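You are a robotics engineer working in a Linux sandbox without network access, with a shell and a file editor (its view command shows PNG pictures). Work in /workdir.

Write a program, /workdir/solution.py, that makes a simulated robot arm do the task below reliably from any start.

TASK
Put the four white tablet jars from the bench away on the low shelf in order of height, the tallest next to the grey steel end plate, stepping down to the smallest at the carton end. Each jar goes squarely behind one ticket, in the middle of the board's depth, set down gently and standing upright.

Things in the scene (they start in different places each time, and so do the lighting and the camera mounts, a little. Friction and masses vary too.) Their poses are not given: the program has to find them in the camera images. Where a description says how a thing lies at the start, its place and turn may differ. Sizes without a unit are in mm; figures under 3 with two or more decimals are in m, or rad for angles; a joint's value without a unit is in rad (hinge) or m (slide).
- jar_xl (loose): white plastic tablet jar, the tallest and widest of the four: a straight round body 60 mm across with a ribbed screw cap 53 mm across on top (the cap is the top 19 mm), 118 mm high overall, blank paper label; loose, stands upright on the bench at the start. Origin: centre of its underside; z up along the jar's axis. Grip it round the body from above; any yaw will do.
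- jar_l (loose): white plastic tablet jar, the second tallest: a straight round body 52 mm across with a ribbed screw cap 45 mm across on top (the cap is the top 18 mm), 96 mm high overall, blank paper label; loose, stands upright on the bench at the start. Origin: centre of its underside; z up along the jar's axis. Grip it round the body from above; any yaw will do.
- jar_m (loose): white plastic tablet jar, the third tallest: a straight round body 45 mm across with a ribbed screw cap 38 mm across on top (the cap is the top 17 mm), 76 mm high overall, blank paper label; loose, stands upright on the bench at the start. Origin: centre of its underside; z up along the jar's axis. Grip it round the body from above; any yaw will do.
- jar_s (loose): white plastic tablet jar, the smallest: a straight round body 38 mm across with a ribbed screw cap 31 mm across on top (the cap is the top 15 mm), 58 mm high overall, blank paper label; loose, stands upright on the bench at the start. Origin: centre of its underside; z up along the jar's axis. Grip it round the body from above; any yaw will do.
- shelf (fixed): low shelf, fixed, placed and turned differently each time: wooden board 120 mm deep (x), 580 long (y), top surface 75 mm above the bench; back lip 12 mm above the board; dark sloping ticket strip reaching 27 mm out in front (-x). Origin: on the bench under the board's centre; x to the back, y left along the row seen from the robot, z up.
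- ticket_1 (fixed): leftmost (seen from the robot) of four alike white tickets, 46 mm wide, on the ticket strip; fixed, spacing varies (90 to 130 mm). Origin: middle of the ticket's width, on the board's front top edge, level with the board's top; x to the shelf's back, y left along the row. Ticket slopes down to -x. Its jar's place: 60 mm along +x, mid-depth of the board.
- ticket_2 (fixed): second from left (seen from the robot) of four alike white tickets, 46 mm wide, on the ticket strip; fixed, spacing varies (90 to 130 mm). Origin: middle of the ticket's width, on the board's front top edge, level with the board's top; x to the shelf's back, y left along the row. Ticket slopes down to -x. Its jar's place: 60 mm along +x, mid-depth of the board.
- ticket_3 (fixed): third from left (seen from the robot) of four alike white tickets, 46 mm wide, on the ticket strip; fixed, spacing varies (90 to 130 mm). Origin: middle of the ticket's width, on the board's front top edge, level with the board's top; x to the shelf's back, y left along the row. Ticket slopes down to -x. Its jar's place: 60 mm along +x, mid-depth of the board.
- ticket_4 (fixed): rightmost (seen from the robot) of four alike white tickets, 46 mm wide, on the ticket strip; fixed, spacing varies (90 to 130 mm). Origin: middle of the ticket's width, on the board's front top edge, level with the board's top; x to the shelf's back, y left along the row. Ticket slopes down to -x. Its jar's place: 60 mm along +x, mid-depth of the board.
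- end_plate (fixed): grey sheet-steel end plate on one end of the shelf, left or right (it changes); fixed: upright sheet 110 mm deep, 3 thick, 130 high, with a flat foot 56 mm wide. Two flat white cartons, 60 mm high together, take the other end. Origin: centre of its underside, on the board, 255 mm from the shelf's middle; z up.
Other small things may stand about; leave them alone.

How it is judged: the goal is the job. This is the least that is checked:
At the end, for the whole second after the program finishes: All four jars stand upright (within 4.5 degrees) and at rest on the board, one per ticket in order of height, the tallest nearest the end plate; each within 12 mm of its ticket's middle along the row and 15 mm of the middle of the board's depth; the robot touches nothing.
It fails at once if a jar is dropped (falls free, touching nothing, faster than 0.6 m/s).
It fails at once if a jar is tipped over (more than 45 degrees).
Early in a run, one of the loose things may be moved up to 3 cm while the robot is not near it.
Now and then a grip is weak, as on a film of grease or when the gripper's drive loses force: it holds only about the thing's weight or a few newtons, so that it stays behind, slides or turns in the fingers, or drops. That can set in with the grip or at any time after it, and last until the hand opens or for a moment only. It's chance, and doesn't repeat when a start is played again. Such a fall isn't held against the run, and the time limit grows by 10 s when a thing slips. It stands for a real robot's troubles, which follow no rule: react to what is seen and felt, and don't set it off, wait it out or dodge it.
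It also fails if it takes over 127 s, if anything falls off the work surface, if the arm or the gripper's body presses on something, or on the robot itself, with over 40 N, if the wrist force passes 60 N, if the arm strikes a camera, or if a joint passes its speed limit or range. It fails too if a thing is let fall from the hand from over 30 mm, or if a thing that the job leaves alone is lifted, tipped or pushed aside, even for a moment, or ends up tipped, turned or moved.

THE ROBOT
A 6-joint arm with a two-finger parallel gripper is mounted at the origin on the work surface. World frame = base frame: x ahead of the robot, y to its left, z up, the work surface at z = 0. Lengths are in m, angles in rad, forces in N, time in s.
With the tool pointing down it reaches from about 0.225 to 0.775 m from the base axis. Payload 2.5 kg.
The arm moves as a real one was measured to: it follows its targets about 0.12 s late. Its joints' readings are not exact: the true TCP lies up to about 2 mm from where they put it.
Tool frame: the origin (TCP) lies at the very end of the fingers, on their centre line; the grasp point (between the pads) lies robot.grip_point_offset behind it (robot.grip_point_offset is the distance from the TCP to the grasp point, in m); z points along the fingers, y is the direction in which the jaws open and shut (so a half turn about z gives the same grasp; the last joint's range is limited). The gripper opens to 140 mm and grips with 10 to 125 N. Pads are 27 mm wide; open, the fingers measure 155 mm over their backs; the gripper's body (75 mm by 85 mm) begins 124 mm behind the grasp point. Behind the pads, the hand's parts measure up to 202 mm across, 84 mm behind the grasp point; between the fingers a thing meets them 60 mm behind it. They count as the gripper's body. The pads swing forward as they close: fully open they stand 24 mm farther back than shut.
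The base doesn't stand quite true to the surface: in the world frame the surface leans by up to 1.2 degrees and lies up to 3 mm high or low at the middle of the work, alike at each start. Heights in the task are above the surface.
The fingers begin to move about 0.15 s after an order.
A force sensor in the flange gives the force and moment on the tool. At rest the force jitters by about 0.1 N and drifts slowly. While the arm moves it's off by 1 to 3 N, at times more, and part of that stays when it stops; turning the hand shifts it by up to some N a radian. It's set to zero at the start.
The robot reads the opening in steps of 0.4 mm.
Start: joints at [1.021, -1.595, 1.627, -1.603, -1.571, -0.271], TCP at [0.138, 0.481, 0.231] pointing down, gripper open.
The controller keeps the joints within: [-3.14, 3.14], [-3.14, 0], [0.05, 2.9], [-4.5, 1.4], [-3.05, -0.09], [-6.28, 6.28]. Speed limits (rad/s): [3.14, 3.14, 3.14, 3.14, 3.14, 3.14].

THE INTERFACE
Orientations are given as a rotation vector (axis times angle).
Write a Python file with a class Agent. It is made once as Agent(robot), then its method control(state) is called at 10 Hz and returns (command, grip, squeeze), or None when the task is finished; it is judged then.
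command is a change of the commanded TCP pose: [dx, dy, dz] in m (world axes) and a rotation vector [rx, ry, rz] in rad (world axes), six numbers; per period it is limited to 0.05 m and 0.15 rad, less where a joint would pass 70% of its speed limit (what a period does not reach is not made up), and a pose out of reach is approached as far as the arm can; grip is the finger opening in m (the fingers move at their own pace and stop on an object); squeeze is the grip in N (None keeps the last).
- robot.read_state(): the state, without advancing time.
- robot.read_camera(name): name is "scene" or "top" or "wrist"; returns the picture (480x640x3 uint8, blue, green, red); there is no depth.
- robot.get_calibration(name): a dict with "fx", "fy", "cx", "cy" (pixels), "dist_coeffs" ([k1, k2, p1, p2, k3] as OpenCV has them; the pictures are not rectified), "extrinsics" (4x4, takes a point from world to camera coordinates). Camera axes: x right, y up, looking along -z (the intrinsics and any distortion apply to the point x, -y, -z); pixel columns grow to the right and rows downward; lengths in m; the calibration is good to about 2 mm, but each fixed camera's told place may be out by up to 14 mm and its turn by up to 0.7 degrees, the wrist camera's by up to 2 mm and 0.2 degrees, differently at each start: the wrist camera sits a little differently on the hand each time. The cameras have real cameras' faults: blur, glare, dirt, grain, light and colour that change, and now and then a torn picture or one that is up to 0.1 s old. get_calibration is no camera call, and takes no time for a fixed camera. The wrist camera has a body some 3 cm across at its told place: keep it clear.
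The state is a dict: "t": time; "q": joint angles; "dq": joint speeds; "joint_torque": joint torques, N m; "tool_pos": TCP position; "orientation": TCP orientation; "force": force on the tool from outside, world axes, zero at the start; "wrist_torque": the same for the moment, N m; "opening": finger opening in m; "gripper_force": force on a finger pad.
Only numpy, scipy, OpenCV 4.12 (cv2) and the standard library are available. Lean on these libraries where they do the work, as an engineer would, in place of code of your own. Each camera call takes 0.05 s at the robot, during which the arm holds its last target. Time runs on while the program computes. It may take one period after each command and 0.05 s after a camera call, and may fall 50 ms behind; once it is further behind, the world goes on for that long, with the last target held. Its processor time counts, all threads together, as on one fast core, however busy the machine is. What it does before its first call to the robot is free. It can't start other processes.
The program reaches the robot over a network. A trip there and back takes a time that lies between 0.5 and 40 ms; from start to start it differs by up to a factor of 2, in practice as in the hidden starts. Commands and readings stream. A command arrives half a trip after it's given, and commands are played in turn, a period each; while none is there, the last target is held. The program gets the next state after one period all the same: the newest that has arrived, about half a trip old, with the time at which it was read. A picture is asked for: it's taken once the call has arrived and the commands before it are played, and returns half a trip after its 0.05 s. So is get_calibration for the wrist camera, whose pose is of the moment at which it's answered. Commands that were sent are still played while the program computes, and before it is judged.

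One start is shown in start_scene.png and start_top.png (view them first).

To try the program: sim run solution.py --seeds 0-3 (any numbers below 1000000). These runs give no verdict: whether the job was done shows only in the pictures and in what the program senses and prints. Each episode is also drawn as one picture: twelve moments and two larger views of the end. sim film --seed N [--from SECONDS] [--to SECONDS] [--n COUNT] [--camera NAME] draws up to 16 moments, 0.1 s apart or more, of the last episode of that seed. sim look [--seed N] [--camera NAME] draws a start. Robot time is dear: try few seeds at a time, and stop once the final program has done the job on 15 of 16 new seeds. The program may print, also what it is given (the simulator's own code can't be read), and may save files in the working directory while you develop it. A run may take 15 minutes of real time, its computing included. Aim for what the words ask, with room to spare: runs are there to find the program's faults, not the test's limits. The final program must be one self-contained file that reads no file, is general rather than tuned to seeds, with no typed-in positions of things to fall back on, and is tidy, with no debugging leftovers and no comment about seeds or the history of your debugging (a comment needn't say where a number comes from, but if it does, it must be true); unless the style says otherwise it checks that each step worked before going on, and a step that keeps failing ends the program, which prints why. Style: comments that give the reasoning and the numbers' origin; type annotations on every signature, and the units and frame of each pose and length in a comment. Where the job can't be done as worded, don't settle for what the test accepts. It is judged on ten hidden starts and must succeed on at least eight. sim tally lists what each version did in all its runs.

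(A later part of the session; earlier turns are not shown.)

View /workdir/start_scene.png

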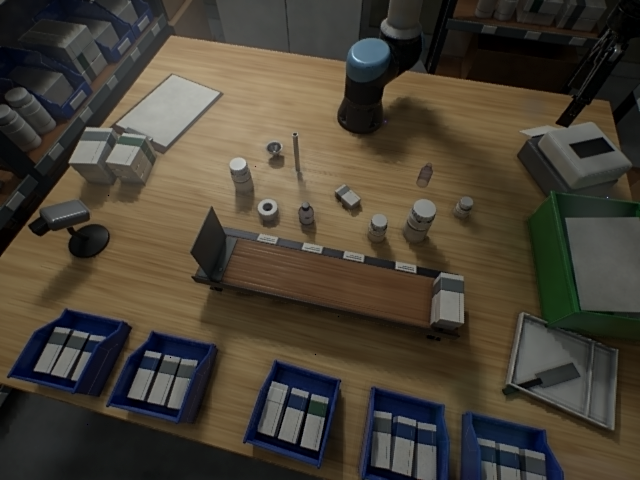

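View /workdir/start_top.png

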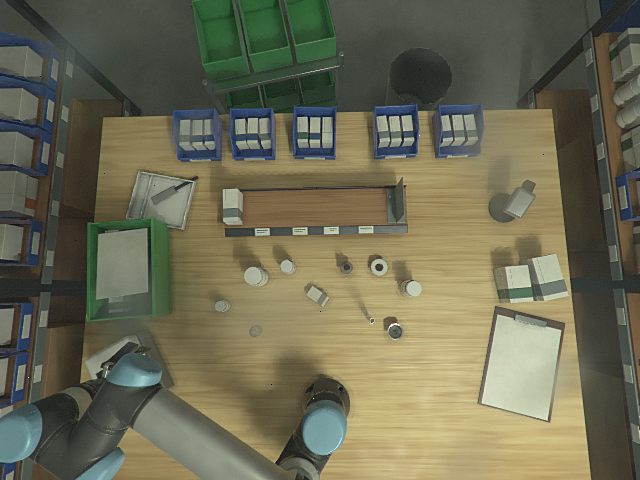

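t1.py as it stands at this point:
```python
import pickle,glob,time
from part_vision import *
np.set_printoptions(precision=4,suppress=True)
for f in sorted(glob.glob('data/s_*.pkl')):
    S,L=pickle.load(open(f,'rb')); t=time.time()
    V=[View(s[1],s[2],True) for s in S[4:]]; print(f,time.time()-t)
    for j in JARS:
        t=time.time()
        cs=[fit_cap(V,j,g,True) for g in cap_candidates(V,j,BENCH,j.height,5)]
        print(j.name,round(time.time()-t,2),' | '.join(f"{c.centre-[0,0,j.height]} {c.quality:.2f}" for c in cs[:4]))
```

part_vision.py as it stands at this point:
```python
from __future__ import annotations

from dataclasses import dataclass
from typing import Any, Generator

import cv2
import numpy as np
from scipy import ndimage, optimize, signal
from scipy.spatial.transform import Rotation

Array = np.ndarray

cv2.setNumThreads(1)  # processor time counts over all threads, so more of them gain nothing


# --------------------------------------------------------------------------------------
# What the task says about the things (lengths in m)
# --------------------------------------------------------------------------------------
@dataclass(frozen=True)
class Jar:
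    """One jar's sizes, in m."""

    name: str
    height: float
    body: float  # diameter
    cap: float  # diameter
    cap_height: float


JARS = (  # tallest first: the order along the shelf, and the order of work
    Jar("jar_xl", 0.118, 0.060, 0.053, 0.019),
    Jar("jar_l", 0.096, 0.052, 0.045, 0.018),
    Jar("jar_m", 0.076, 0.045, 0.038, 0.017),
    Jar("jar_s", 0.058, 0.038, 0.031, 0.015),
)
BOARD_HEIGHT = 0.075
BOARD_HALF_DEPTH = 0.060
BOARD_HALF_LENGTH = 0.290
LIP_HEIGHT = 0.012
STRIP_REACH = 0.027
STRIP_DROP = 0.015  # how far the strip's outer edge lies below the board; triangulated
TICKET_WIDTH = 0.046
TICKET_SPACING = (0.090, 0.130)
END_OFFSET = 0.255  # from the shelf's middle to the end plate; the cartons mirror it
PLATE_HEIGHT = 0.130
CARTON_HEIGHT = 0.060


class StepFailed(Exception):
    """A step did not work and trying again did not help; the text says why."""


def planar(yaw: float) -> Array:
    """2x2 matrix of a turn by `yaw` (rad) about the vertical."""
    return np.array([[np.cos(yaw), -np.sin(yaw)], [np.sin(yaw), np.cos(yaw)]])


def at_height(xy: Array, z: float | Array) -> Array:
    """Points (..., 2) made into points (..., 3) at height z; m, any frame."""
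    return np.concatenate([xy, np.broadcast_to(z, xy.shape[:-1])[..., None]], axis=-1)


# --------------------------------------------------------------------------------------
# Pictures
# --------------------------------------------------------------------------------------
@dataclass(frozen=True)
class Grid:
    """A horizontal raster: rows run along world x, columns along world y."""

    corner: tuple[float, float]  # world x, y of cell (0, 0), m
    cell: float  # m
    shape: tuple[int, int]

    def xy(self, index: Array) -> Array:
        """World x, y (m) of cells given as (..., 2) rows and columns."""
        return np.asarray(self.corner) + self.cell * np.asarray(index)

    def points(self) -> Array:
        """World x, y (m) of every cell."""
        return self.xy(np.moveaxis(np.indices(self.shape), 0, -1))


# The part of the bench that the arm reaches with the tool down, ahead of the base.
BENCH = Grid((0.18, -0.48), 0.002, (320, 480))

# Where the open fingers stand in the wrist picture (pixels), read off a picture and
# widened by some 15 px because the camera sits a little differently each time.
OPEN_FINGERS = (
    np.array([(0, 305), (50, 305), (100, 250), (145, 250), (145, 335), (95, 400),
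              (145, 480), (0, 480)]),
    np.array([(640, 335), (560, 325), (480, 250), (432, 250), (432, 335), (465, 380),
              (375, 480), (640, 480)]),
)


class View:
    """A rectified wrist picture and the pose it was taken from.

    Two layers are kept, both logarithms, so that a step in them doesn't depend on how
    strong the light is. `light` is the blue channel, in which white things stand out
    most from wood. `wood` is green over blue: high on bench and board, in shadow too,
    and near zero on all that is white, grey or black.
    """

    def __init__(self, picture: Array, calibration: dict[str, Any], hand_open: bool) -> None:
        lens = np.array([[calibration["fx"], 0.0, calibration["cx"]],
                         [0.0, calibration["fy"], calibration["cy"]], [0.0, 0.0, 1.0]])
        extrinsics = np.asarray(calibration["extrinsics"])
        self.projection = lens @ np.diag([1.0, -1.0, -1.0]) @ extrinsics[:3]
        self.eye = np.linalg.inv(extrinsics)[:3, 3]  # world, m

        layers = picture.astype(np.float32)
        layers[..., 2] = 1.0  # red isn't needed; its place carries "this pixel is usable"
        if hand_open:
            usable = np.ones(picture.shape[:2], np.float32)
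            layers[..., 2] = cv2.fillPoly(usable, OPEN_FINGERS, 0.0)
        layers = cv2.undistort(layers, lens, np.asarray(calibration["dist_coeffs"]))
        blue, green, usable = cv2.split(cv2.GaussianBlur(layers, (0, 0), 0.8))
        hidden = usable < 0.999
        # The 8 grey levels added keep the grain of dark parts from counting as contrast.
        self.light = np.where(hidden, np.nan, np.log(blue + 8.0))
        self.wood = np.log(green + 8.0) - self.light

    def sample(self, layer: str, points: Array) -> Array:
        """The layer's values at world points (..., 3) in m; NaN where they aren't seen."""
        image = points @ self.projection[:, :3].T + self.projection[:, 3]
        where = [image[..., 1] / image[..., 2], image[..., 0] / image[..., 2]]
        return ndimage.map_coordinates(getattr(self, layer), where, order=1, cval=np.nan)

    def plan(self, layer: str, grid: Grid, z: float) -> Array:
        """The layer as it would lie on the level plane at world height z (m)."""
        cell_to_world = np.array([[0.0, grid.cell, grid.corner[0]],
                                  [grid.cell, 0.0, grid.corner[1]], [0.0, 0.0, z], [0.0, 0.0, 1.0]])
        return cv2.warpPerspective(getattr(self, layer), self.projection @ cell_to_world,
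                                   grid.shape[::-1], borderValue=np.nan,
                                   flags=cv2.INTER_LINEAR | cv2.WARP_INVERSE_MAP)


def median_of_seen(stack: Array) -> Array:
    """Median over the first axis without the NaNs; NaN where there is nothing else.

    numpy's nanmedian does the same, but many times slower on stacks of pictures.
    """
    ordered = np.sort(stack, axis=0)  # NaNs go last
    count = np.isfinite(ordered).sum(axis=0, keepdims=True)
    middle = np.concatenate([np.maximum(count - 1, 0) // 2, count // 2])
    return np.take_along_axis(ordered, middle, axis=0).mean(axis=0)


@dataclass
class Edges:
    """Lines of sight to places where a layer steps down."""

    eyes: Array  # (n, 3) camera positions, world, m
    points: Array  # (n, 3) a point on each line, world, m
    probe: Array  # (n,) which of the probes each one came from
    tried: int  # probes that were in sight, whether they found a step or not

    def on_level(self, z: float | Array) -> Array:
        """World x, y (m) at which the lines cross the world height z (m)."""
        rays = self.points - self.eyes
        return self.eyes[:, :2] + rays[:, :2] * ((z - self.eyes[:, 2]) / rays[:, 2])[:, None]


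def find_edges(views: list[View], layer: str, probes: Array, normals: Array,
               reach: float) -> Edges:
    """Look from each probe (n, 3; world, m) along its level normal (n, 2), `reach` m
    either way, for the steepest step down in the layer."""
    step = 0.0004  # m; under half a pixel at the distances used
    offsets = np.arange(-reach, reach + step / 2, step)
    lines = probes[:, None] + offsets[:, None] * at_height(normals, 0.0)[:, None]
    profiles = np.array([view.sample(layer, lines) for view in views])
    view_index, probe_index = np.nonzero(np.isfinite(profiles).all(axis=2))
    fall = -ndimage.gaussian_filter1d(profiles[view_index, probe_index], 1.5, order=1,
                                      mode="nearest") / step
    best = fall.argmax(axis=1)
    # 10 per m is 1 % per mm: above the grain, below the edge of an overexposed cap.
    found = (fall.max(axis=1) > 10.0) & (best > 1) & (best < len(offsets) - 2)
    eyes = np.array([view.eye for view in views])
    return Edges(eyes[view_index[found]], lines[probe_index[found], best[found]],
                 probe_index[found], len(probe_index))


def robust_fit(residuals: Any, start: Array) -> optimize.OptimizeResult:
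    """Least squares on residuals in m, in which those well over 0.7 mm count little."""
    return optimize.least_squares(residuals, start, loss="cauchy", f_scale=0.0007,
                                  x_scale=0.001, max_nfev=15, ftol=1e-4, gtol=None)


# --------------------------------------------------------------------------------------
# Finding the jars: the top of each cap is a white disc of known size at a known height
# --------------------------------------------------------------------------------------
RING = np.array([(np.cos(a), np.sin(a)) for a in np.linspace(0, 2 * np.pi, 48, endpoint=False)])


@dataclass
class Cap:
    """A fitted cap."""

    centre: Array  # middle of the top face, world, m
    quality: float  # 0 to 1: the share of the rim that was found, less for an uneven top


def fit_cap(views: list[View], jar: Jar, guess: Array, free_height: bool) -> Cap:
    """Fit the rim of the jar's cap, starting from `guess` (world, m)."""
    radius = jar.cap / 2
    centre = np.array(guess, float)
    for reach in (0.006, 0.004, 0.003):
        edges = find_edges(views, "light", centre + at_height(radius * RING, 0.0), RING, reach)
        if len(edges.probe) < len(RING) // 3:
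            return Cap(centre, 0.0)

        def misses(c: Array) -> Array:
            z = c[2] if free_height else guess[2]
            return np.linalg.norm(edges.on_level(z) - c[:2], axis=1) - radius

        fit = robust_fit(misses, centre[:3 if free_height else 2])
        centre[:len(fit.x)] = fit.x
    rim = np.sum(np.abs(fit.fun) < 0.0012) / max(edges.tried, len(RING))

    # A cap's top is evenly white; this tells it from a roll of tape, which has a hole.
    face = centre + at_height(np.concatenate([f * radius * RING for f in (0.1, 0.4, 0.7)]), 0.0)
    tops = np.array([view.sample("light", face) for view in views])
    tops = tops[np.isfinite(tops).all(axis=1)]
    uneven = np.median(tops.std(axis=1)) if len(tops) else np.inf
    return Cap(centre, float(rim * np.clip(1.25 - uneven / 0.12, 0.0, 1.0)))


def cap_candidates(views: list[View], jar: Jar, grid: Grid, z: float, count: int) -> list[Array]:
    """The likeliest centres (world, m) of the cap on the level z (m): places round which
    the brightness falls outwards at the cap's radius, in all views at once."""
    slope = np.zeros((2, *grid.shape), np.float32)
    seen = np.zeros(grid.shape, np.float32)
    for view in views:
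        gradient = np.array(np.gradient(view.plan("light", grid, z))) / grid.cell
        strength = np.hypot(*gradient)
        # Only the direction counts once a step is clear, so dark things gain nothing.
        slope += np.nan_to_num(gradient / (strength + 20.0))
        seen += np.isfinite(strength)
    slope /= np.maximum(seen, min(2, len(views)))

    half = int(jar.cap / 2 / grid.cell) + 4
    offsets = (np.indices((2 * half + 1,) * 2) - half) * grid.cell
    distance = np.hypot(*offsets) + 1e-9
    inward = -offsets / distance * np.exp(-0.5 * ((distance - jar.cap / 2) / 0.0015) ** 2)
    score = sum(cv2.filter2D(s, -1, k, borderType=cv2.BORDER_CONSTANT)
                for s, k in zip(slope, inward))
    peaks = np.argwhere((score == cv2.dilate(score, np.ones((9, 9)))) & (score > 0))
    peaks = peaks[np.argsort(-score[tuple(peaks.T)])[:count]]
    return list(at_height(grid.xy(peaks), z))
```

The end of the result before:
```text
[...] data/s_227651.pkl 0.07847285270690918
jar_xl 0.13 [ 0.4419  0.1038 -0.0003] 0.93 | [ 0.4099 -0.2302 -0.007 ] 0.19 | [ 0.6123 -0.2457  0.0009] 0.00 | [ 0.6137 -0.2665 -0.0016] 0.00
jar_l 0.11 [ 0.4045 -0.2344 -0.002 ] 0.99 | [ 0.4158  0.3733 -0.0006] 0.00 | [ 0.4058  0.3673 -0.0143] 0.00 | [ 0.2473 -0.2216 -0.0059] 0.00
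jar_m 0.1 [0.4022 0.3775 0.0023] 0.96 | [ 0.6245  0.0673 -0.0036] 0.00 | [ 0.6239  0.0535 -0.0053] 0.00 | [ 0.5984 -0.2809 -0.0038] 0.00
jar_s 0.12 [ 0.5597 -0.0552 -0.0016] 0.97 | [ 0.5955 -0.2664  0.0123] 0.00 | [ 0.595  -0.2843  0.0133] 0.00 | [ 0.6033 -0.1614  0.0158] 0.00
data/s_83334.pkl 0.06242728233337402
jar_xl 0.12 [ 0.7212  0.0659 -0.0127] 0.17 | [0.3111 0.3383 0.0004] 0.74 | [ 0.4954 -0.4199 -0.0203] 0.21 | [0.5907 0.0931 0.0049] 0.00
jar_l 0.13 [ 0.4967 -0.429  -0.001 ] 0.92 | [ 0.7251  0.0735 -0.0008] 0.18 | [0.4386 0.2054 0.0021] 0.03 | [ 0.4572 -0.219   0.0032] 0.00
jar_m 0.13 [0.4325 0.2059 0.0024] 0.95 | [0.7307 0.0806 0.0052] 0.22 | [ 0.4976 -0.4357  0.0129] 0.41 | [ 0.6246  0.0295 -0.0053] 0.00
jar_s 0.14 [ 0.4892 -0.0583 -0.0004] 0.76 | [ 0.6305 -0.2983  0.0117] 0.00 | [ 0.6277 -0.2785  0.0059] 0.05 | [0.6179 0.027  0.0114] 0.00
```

```bash
cd /workdir; sed -i 's/BENCH = Grid((0.18, -0.48), 0.002, (320, 480))/BENCH = Grid((0.16, -0.54), 0.002, (330, 540))/' part_vision.py
cat > part_shelf.py <<'E'


# --------------------------------------------------------------------------------------
# Finding the shelf, its tickets and the end plate
# --------------------------------------------------------------------------------------
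@dataclass
class Shelf:
    """The shelf. Its frame: x to the back, y left along the row, origin mid-board."""

    centre: Array  # world x, y, m
    yaw: float  # rad, of the shelf's x about world z
    top: float = BOARD_HEIGHT  # world z of the board's top at its middle, m
    slope: float = 0.0  # rise of the board per m along the row (the bench leans)
    tickets: tuple[float, ...] = ()  # shelf y of the tickets, nearest the plate first, m
    plate_side: int = 0  # +1: the plate is at the left end, -1: at the right

    def to_world(self, local: Array, above: float = 0.0) -> Array:
        """World points (..., 3) `above` the board at shelf x, y (..., 2); all in m."""
        local = np.asarray(local)
        return at_height(self.centre + local @ planar(self.yaw).T,
                         self.top + self.slope * local[..., 1] + above)

    def to_local(self, xy: Array) -> Array:
        """Shelf x, y of world x, y (..., 2); m."""
        return (xy - self.centre) @ planar(self.yaw)

    def covers(self, xy: Array, margin: float = 0.0) -> Array:
        """Whether world x, y (..., 2; m) lie over board or strip, grown by `margin` m."""
        x, y = np.moveaxis(self.to_local(xy), -1, 0)
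        return ((x > -BOARD_HALF_DEPTH - STRIP_REACH - margin) & (x < BOARD_HALF_DEPTH + margin)
                & (np.abs(y) < BOARD_HALF_LENGTH + margin))


def row(x: float, ys: Array) -> Array:
    """Shelf-frame points (n, 2) at depth x and the places ys along the row; m."""
    return np.column_stack([np.full(len(ys), x), ys])


def rough_shelf(views: list[View]) -> Shelf:
    """Match the shelf's pattern of wood and not-wood, to about 4 mm and 1 degree."""
    grid = Grid(BENCH.corner, 0.004, (BENCH.shape[0] // 2 + 15, BENCH.shape[1] // 2))
    wood = median_of_seen(np.array([view.plan("wood", grid, BOARD_HEIGHT) for view in views]))
    wood = np.nan_to_num(wood - np.nanmedian(wood))
    patch = Grid((-0.22, -0.34), grid.cell, (111, 171)).points()  # centred on the shelf
    best_score, best = -np.inf, Shelf(np.zeros(2), 0.0)
    for yaw in np.radians(np.arange(-25.0, 25.1, 1.0)):
        x, y = np.moveaxis(patch @ planar(yaw), -1, 0)
        front, y = x + BOARD_HALF_DEPTH, np.abs(y)
        along, deep = y < BOARD_HALF_LENGTH, np.abs(x) < BOARD_HALF_DEPTH - 0.008
        strip = along & (front < 0) & (front > -STRIP_REACH)
        ends = deep & (np.abs(y - END_OFFSET) < 0.025)
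        board = deep & (y < END_OFFSET - 0.035)
        bench = (y < BOARD_HALF_LENGTH + 0.03) & (np.abs(front + 0.02) < 0.025) & (front < 0)
        plain, wooden = strip | ends, board | (bench & ~strip)
        pattern = (wooden / wooden.sum() - plain / plain.sum()).astype(np.float32)
        score = cv2.filter2D(wood, -1, pattern, borderType=cv2.BORDER_CONSTANT)
        if score.max() > best_score:
            best_score = score.max()
            best = Shelf(grid.xy(np.unravel_index(score.argmax(), score.shape)), float(yaw))
    return best


def fit_front_edge(views: list[View], shelf: Shelf) -> None:
    """Set the shelf's turn and its place in depth from the board's front top edge."""
    for reach in (0.012, 0.005):
        probes = shelf.to_world(row(-BOARD_HALF_DEPTH, np.linspace(-0.21, 0.21, 60)))
        outwards = np.tile(-planar(shelf.yaw)[:, 0], (len(probes), 1))
        edges = find_edges(views, "wood", probes, outwards, reach)
        if len(edges.probe) < len(probes):
            raise StepFailed("the board's front edge is not to be seen")
        x, y = shelf.to_local(edges.on_level(probes[edges.probe, 2])).T
        shift, lean = robust_fit(lambda p: x + BOARD_HALF_DEPTH - p[0] - p[1] * y, np.zeros(2)).x
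        shelf.centre = shelf.centre + shift * planar(shelf.yaw)[:, 0]
        shelf.yaw -= lean


def strip_points(shelf: Shelf, ys: Array) -> Array:
    """World points (3, n, 3) on the sloping strip, three across it at each shelf y; m."""
    return np.array([shelf.to_world(row(-BOARD_HALF_DEPTH - f * STRIP_REACH, ys), -f * STRIP_DROP)
                     for f in (0.25, 0.5, 0.75)])


def rough_tickets(views: list[View], shelf: Shelf) -> Array:
    """Shelf y (m) of the four stretches of the strip that are lighter than both sides."""
    step = 0.001
    ys = np.arange(-0.27, 0.27, step)
    profiles = np.array([view.sample("light", strip_points(shelf, ys)).mean(axis=0)
                         for view in views])
    inside = ndimage.convolve1d(profiles, np.full(36, 1 / 36))
    beside = ndimage.convolve1d(profiles, np.full(12, 1 / 12))
    gap = round((TICKET_WIDTH / 2 + 0.011) / step)
    sides = np.maximum(np.roll(beside, gap, axis=1), np.roll(beside, -gap, axis=1))
    # Glare whitens the strip from one viewpoint only, so the median gets rid of it.
    contrast = np.nan_to_num(median_of_seen(inside - sides))
    peaks, _ = signal.find_peaks(contrast, height=0.1, distance=0.07 / step)
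    if len(peaks) < 4:
        raise StepFailed(f"only {len(peaks)} of the four tickets found")
    return ys[np.sort(peaks[np.argsort(-contrast[peaks])[:4]])]


def fit_tickets(views: list[View], shelf: Shelf, ys: Array) -> Array:
    """Shelf y (m) of the tickets' middles, from their side edges. The edges' parallax
    also gives the board's height and slope, which are set in `shelf`."""
    for reach in (0.009, 0.004):
        ticket, side = np.tile(np.repeat(np.arange(4), 2), 3), np.tile([-1.0, 1.0], 12)
        sides = ys[ticket] + side * TICKET_WIDTH / 2
        probes = strip_points(shelf, sides[:8]).reshape(-1, 3)
        edges = find_edges(views, "light", probes, side[:, None] * planar(shelf.yaw)[:, 1], reach)
        if len(set(ticket[edges.probe])) < 4:
            raise StepFailed("a ticket's edges are not to be seen")

        def misses(p: Array) -> Array:
            z = probes[edges.probe, 2] + p[4] + p[5] * sides[edges.probe]
            seen_y = shelf.to_local(edges.on_level(z))[:, 1]
            return seen_y - sides[edges.probe] - p[ticket[edges.probe]]

        change = robust_fit(misses, np.zeros(6)).x
        ys = ys + change[:4]
        shelf.top += change[4]
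        shelf.slope += change[5]
    return ys


def end_whiteness(views: list[View], shelf: Shelf, side: int) -> float:
    """How much lighter than the board beside it one end of the shelf is (log ratio)."""
    xs, across = np.linspace(-0.04, 0.04, 9), np.linspace(-0.015, 0.015, 5)
    end = np.concatenate([row(x, side * END_OFFSET + across) for x in xs])
    board = np.concatenate([row(x, side * (END_OFFSET - 0.09) + 3 * across) for x in xs])
    ratios = np.array([np.median(view.sample("light", shelf.to_world(end, CARTON_HEIGHT)))
                       - np.percentile(view.sample("light", shelf.to_world(board)), 75)
                       for view in views])
    return float(median_of_seen(ratios))


def find_shelf(views: list[View]) -> Shelf:
    """Measure the shelf in the survey's views, and check it against its description."""
    shelf = rough_shelf(views)
    fit_front_edge(views, shelf)
    ys = fit_tickets(views, shelf, rough_tickets(views, shelf))
    fit_front_edge(views, shelf)  # again, now that the board's height is known
    spacing = np.diff(ys)
    if spacing.min() < TICKET_SPACING[0] - 0.006 or spacing.max() > TICKET_SPACING[1] + 0.006:
        raise StepFailed(f"the tickets seem to be spaced {np.round(spacing, 3)} m")
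    left, right = (end_whiteness(views, shelf, side) for side in (1, -1))
    print(left, right)
    if not abs(left - right) > 0.1:
        raise StepFailed("can't tell the end plate from the cartons")
    shelf.plate_side = 1 if left < right else -1
    shelf.tickets = tuple(ys[::-shelf.plate_side])
    return shelf
E
cat > t2.py <<'E'
import pickle,glob,time
exec(open('part_vision.py').read()+open('part_shelf.py').read())
np.set_printoptions(precision=4,suppress=True)
out=[]
for f in sorted(glob.glob('data/s_*.pkl')):
    S,L=pickle.load(open(f,'rb'))
    V=[View(s[1],s[2],True) for s in S[4:]]; t=time.time()
    print(rough_shelf(V),time.time()-t); sh=find_shelf(V); print(sh,np.diff(sh.tickets),time.time()-t)
    # triangulate front edge and the strip's outer edge
    for x0,dz,sg in[(-0.06,0,-1),(-0.087,-0.015,1)]:
        pr=sh.to_world(row(x0,np.linspace(-.21,.21,60)),dz); e=find_edges(V,'wood',pr,np.tile(sg*planar(sh.yaw)[:,0],(60,1)),0.007)
        r=robust_fit(lambda p: sh.to_local(e.on_level(pr[e.probe,2]+p[1]))[:,0]-p[0],np.array([x0,0.]));print(r.x+[0,dz],len(r.fun))
    for s,v in zip(S[7:],V[3:]):
        im=cv2.undistort(s[1],np.array([[485,0,310.5],[0,485,219],[0,0,1]]),s[2]['dist_coeffs'])
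        P=np.concatenate([sh.to_world([[x,y] for x in(-.06,.06) for y in(-.29,.29)]),sh.to_world(row(0,sh.tickets)),strip_points(sh,np.array(sh.tickets)+.023)[1],strip_points(sh,np.array(sh.tickets)-.023)[1],sh.to_world([[0,.255*sh.plate_side]])])
        q=P@v.projection[:,:3].T+v.projection[:,3]
        for a in q[:,:2]/q[:,2:]: cv2.circle(im,tuple(int(round(b)) for b in a),2,(0,255,0),-1)
        out.append(im[:320])
cv2.imwrite('m.png',np.vstack([np.hstack(out[i:i+3]) for i in range(0,12,3)]))
E
OMP_NUM_THREADS=1 python3 t2.py
```

View /workdir/m.png

```text
Shelf(centre=array([ 0.64 , -0.036]), yaw=-0.08726646259971647, top=0.075, slope=0.0, tickets=(), plate_side=0) 0.3452718257904053
0.48166728019714355 0.4748201370239258
Traceback (most recent call last):
  File "/workdir/t2.py", line 8, in <module>
    print(rough_shelf(V),time.time()-t); sh=find_shelf(V); print(sh,np.diff(sh.tickets),time.time()-t)
                                            ~~~~~~~~~~^^^
  File "<string>", line 397, in find_shelf
StepFailed: can't tell the end plate from the cartons
```

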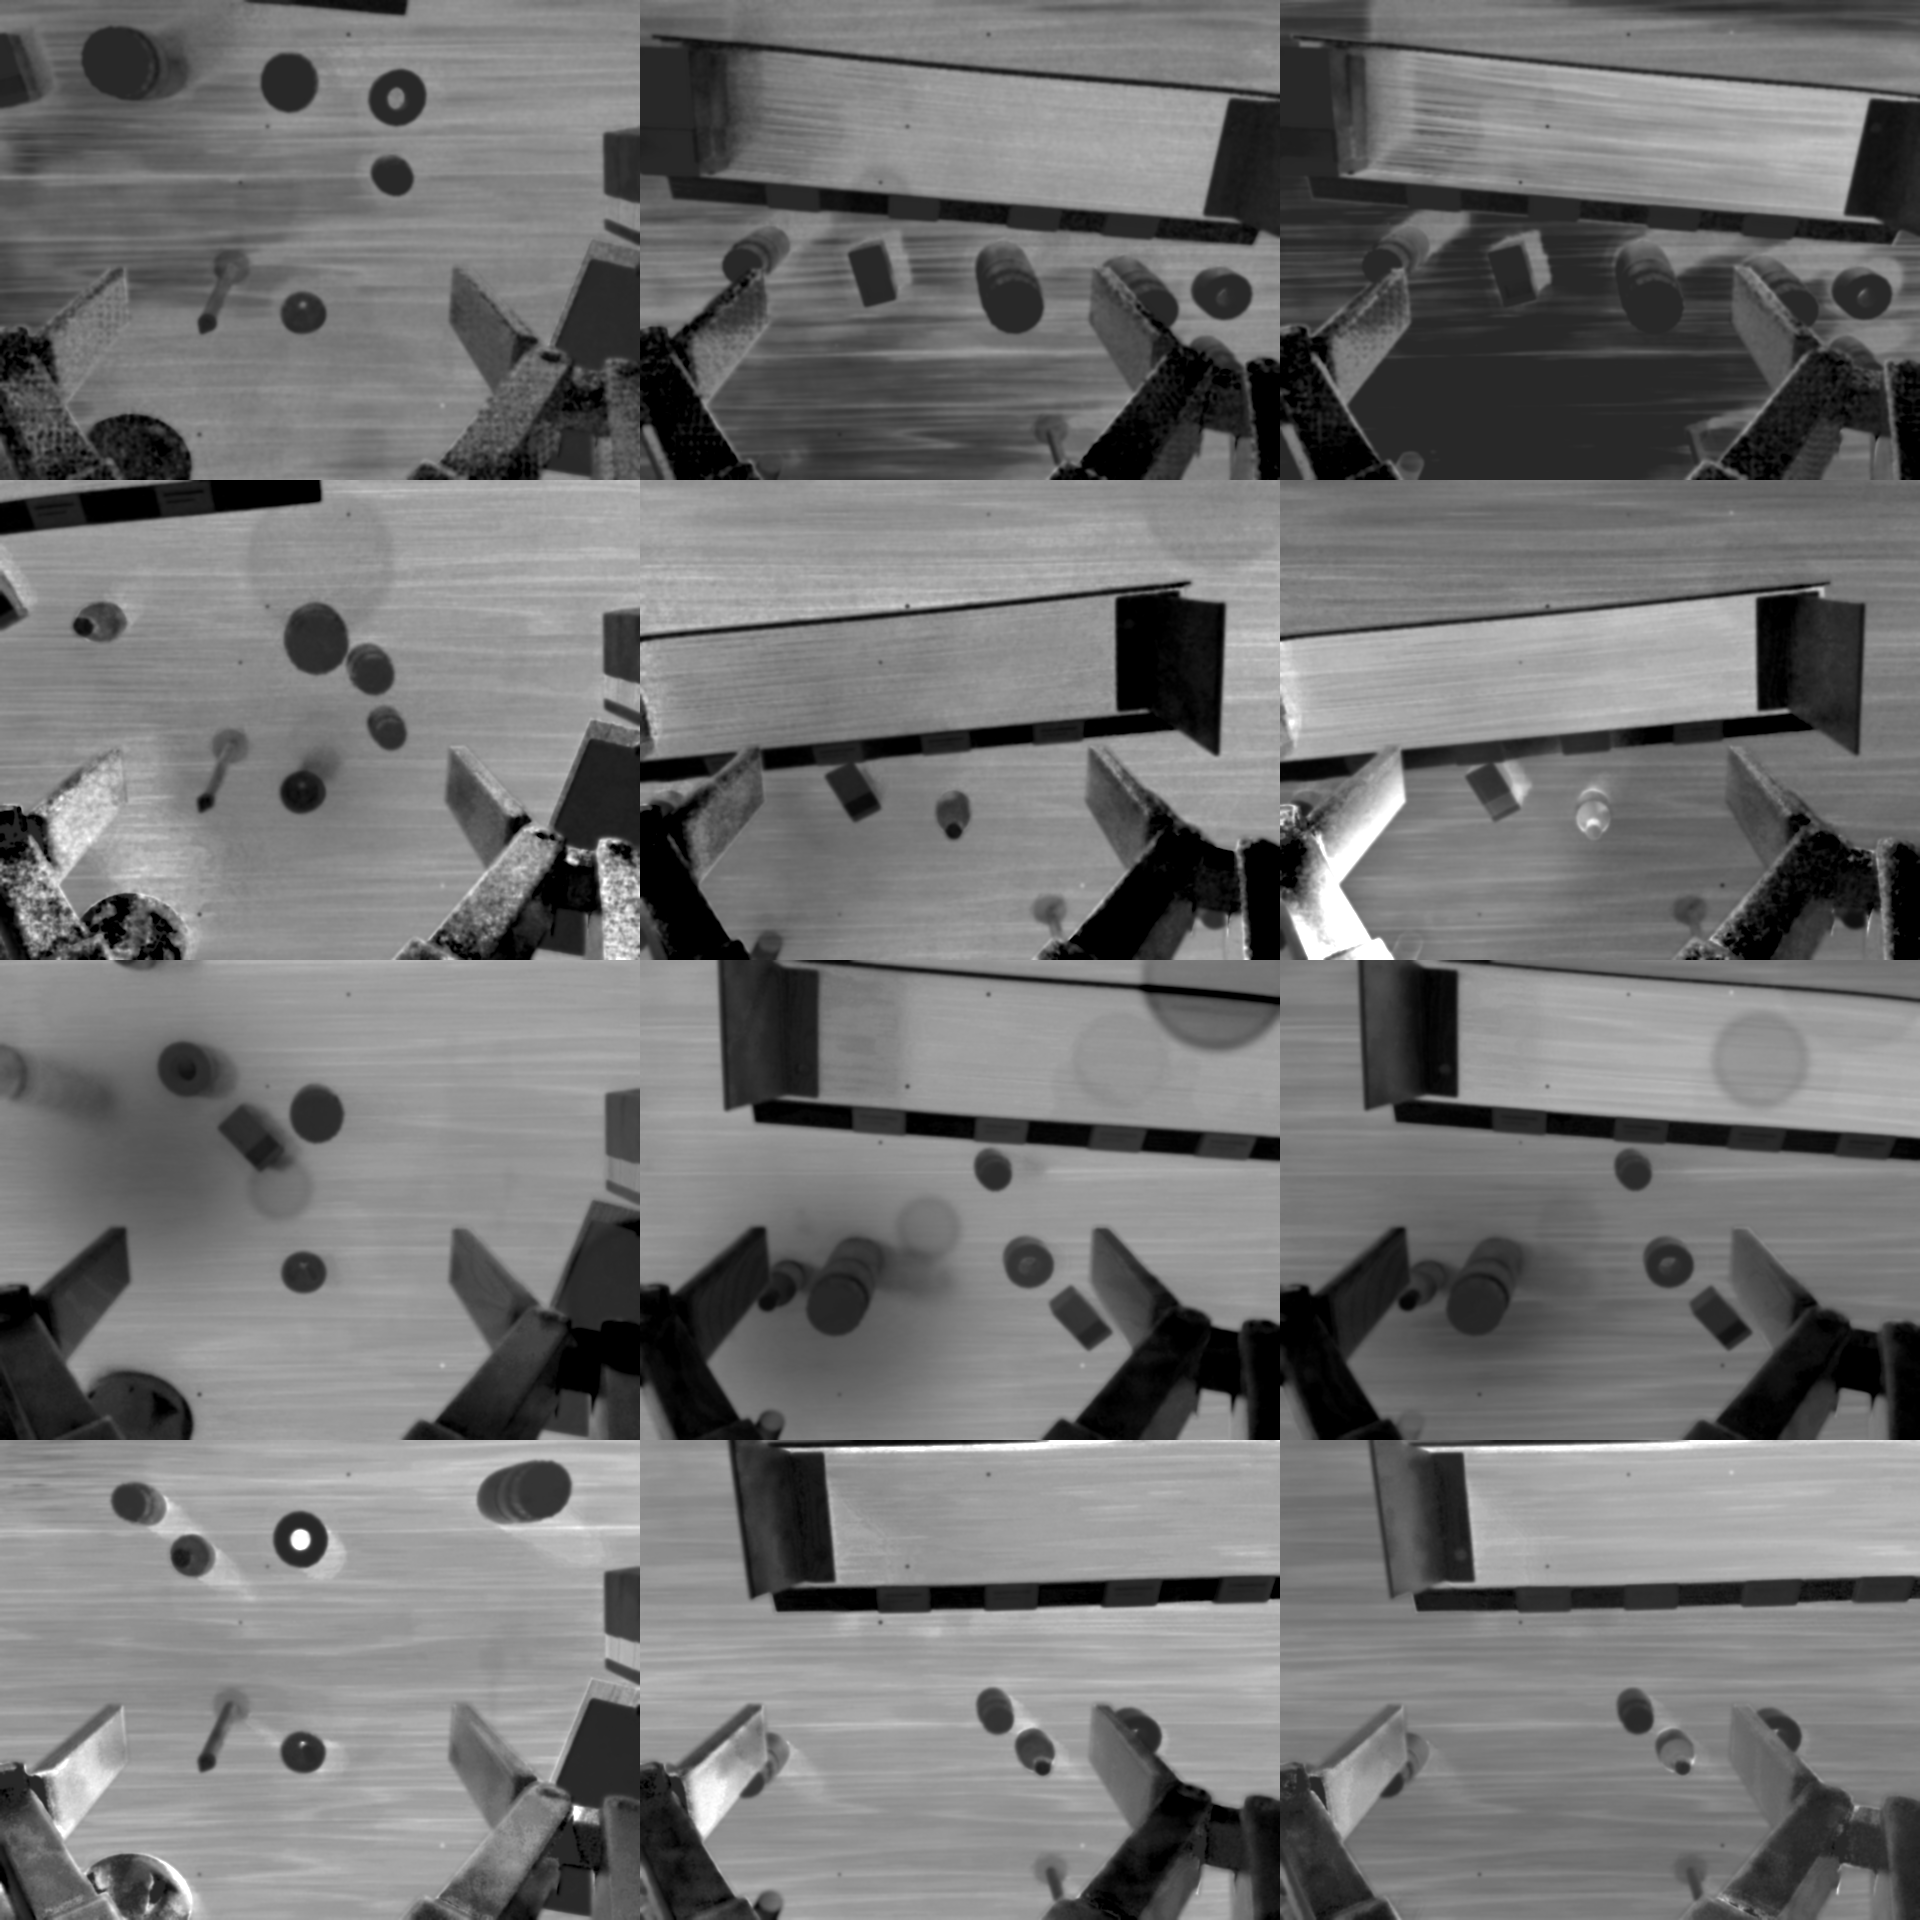

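```bash
cd /workdir; python3 - <<'E'
s=open('part_shelf.py').read()
a=s.index('def end_whiteness'); b=s.index('def find_shelf')
s=s[:a]+'''def plate_likeness(views: list[View], shelf: Shelf, side: int) -> float:
    """0 to 1: how much of the place where the plate's upper part would be hides the wood.

    Colour can't tell steel from carton in bright light, but height can: above the
    cartons one sees through to the bench or the board.
    """
    edge = row(0.0, np.full(9, side * END_OFFSET)) + np.outer(np.linspace(-0.04, 0.04, 9), (1, 0))
    sheet = np.concatenate([shelf.to_world(edge, z)
                            for z in np.linspace(CARTON_HEIGHT + 0.04, PLATE_HEIGHT - 0.01, 4)])
    board = shelf.to_world(row(0.0, np.linspace(-0.2, 0.2, 21)))
    wood = np.nanmedian([view.sample("wood", board) for view in views])
    seen = np.concatenate([view.sample("wood", sheet) for view in views  # edge-on is no use
                           if abs(shelf.to_local(view.eye[:2])[1] - side * END_OFFSET) > 0.07])
    return float(np.mean(seen[np.isfinite(seen)] < 0.4 * wood))


'''+s[b:]
s=s.replace("end_whiteness","plate_likeness").replace("1 if left < right else -1","1 if left > right else -1")
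open('part_shelf.py','w').write(s)
E
OMP_NUM_THREADS=1 python3 t2.py
```

View /workdir/m.png

```text
Shelf(centre=array([ 0.64 , -0.036]), yaw=-0.08726646259971647, top=0.075, slope=0.0, tickets=(), plate_side=0) 0.358518123626709
nan 1.0
numpy/_core/fromnumeric.py:3860: RuntimeWarning: Mean of empty slice.
  return _methods._mean(a, axis=axis, dtype=dtype,
numpy/_core/_methods.py:144: RuntimeWarning: invalid value encountered in scalar divide
  ret = ret.dtype.type(ret / rcount)
Traceback (most recent call last):
  File "/workdir/t2.py", line 8, in <module>
    print(rough_shelf(V),time.time()-t); sh=find_shelf(V); print(sh,np.diff(sh.tickets),time.time()-t)
                                            ~~~~~~~~~~^^^
  File "<string>", line 402, in find_shelf
StepFailed: can't tell the end plate from the cartons
```

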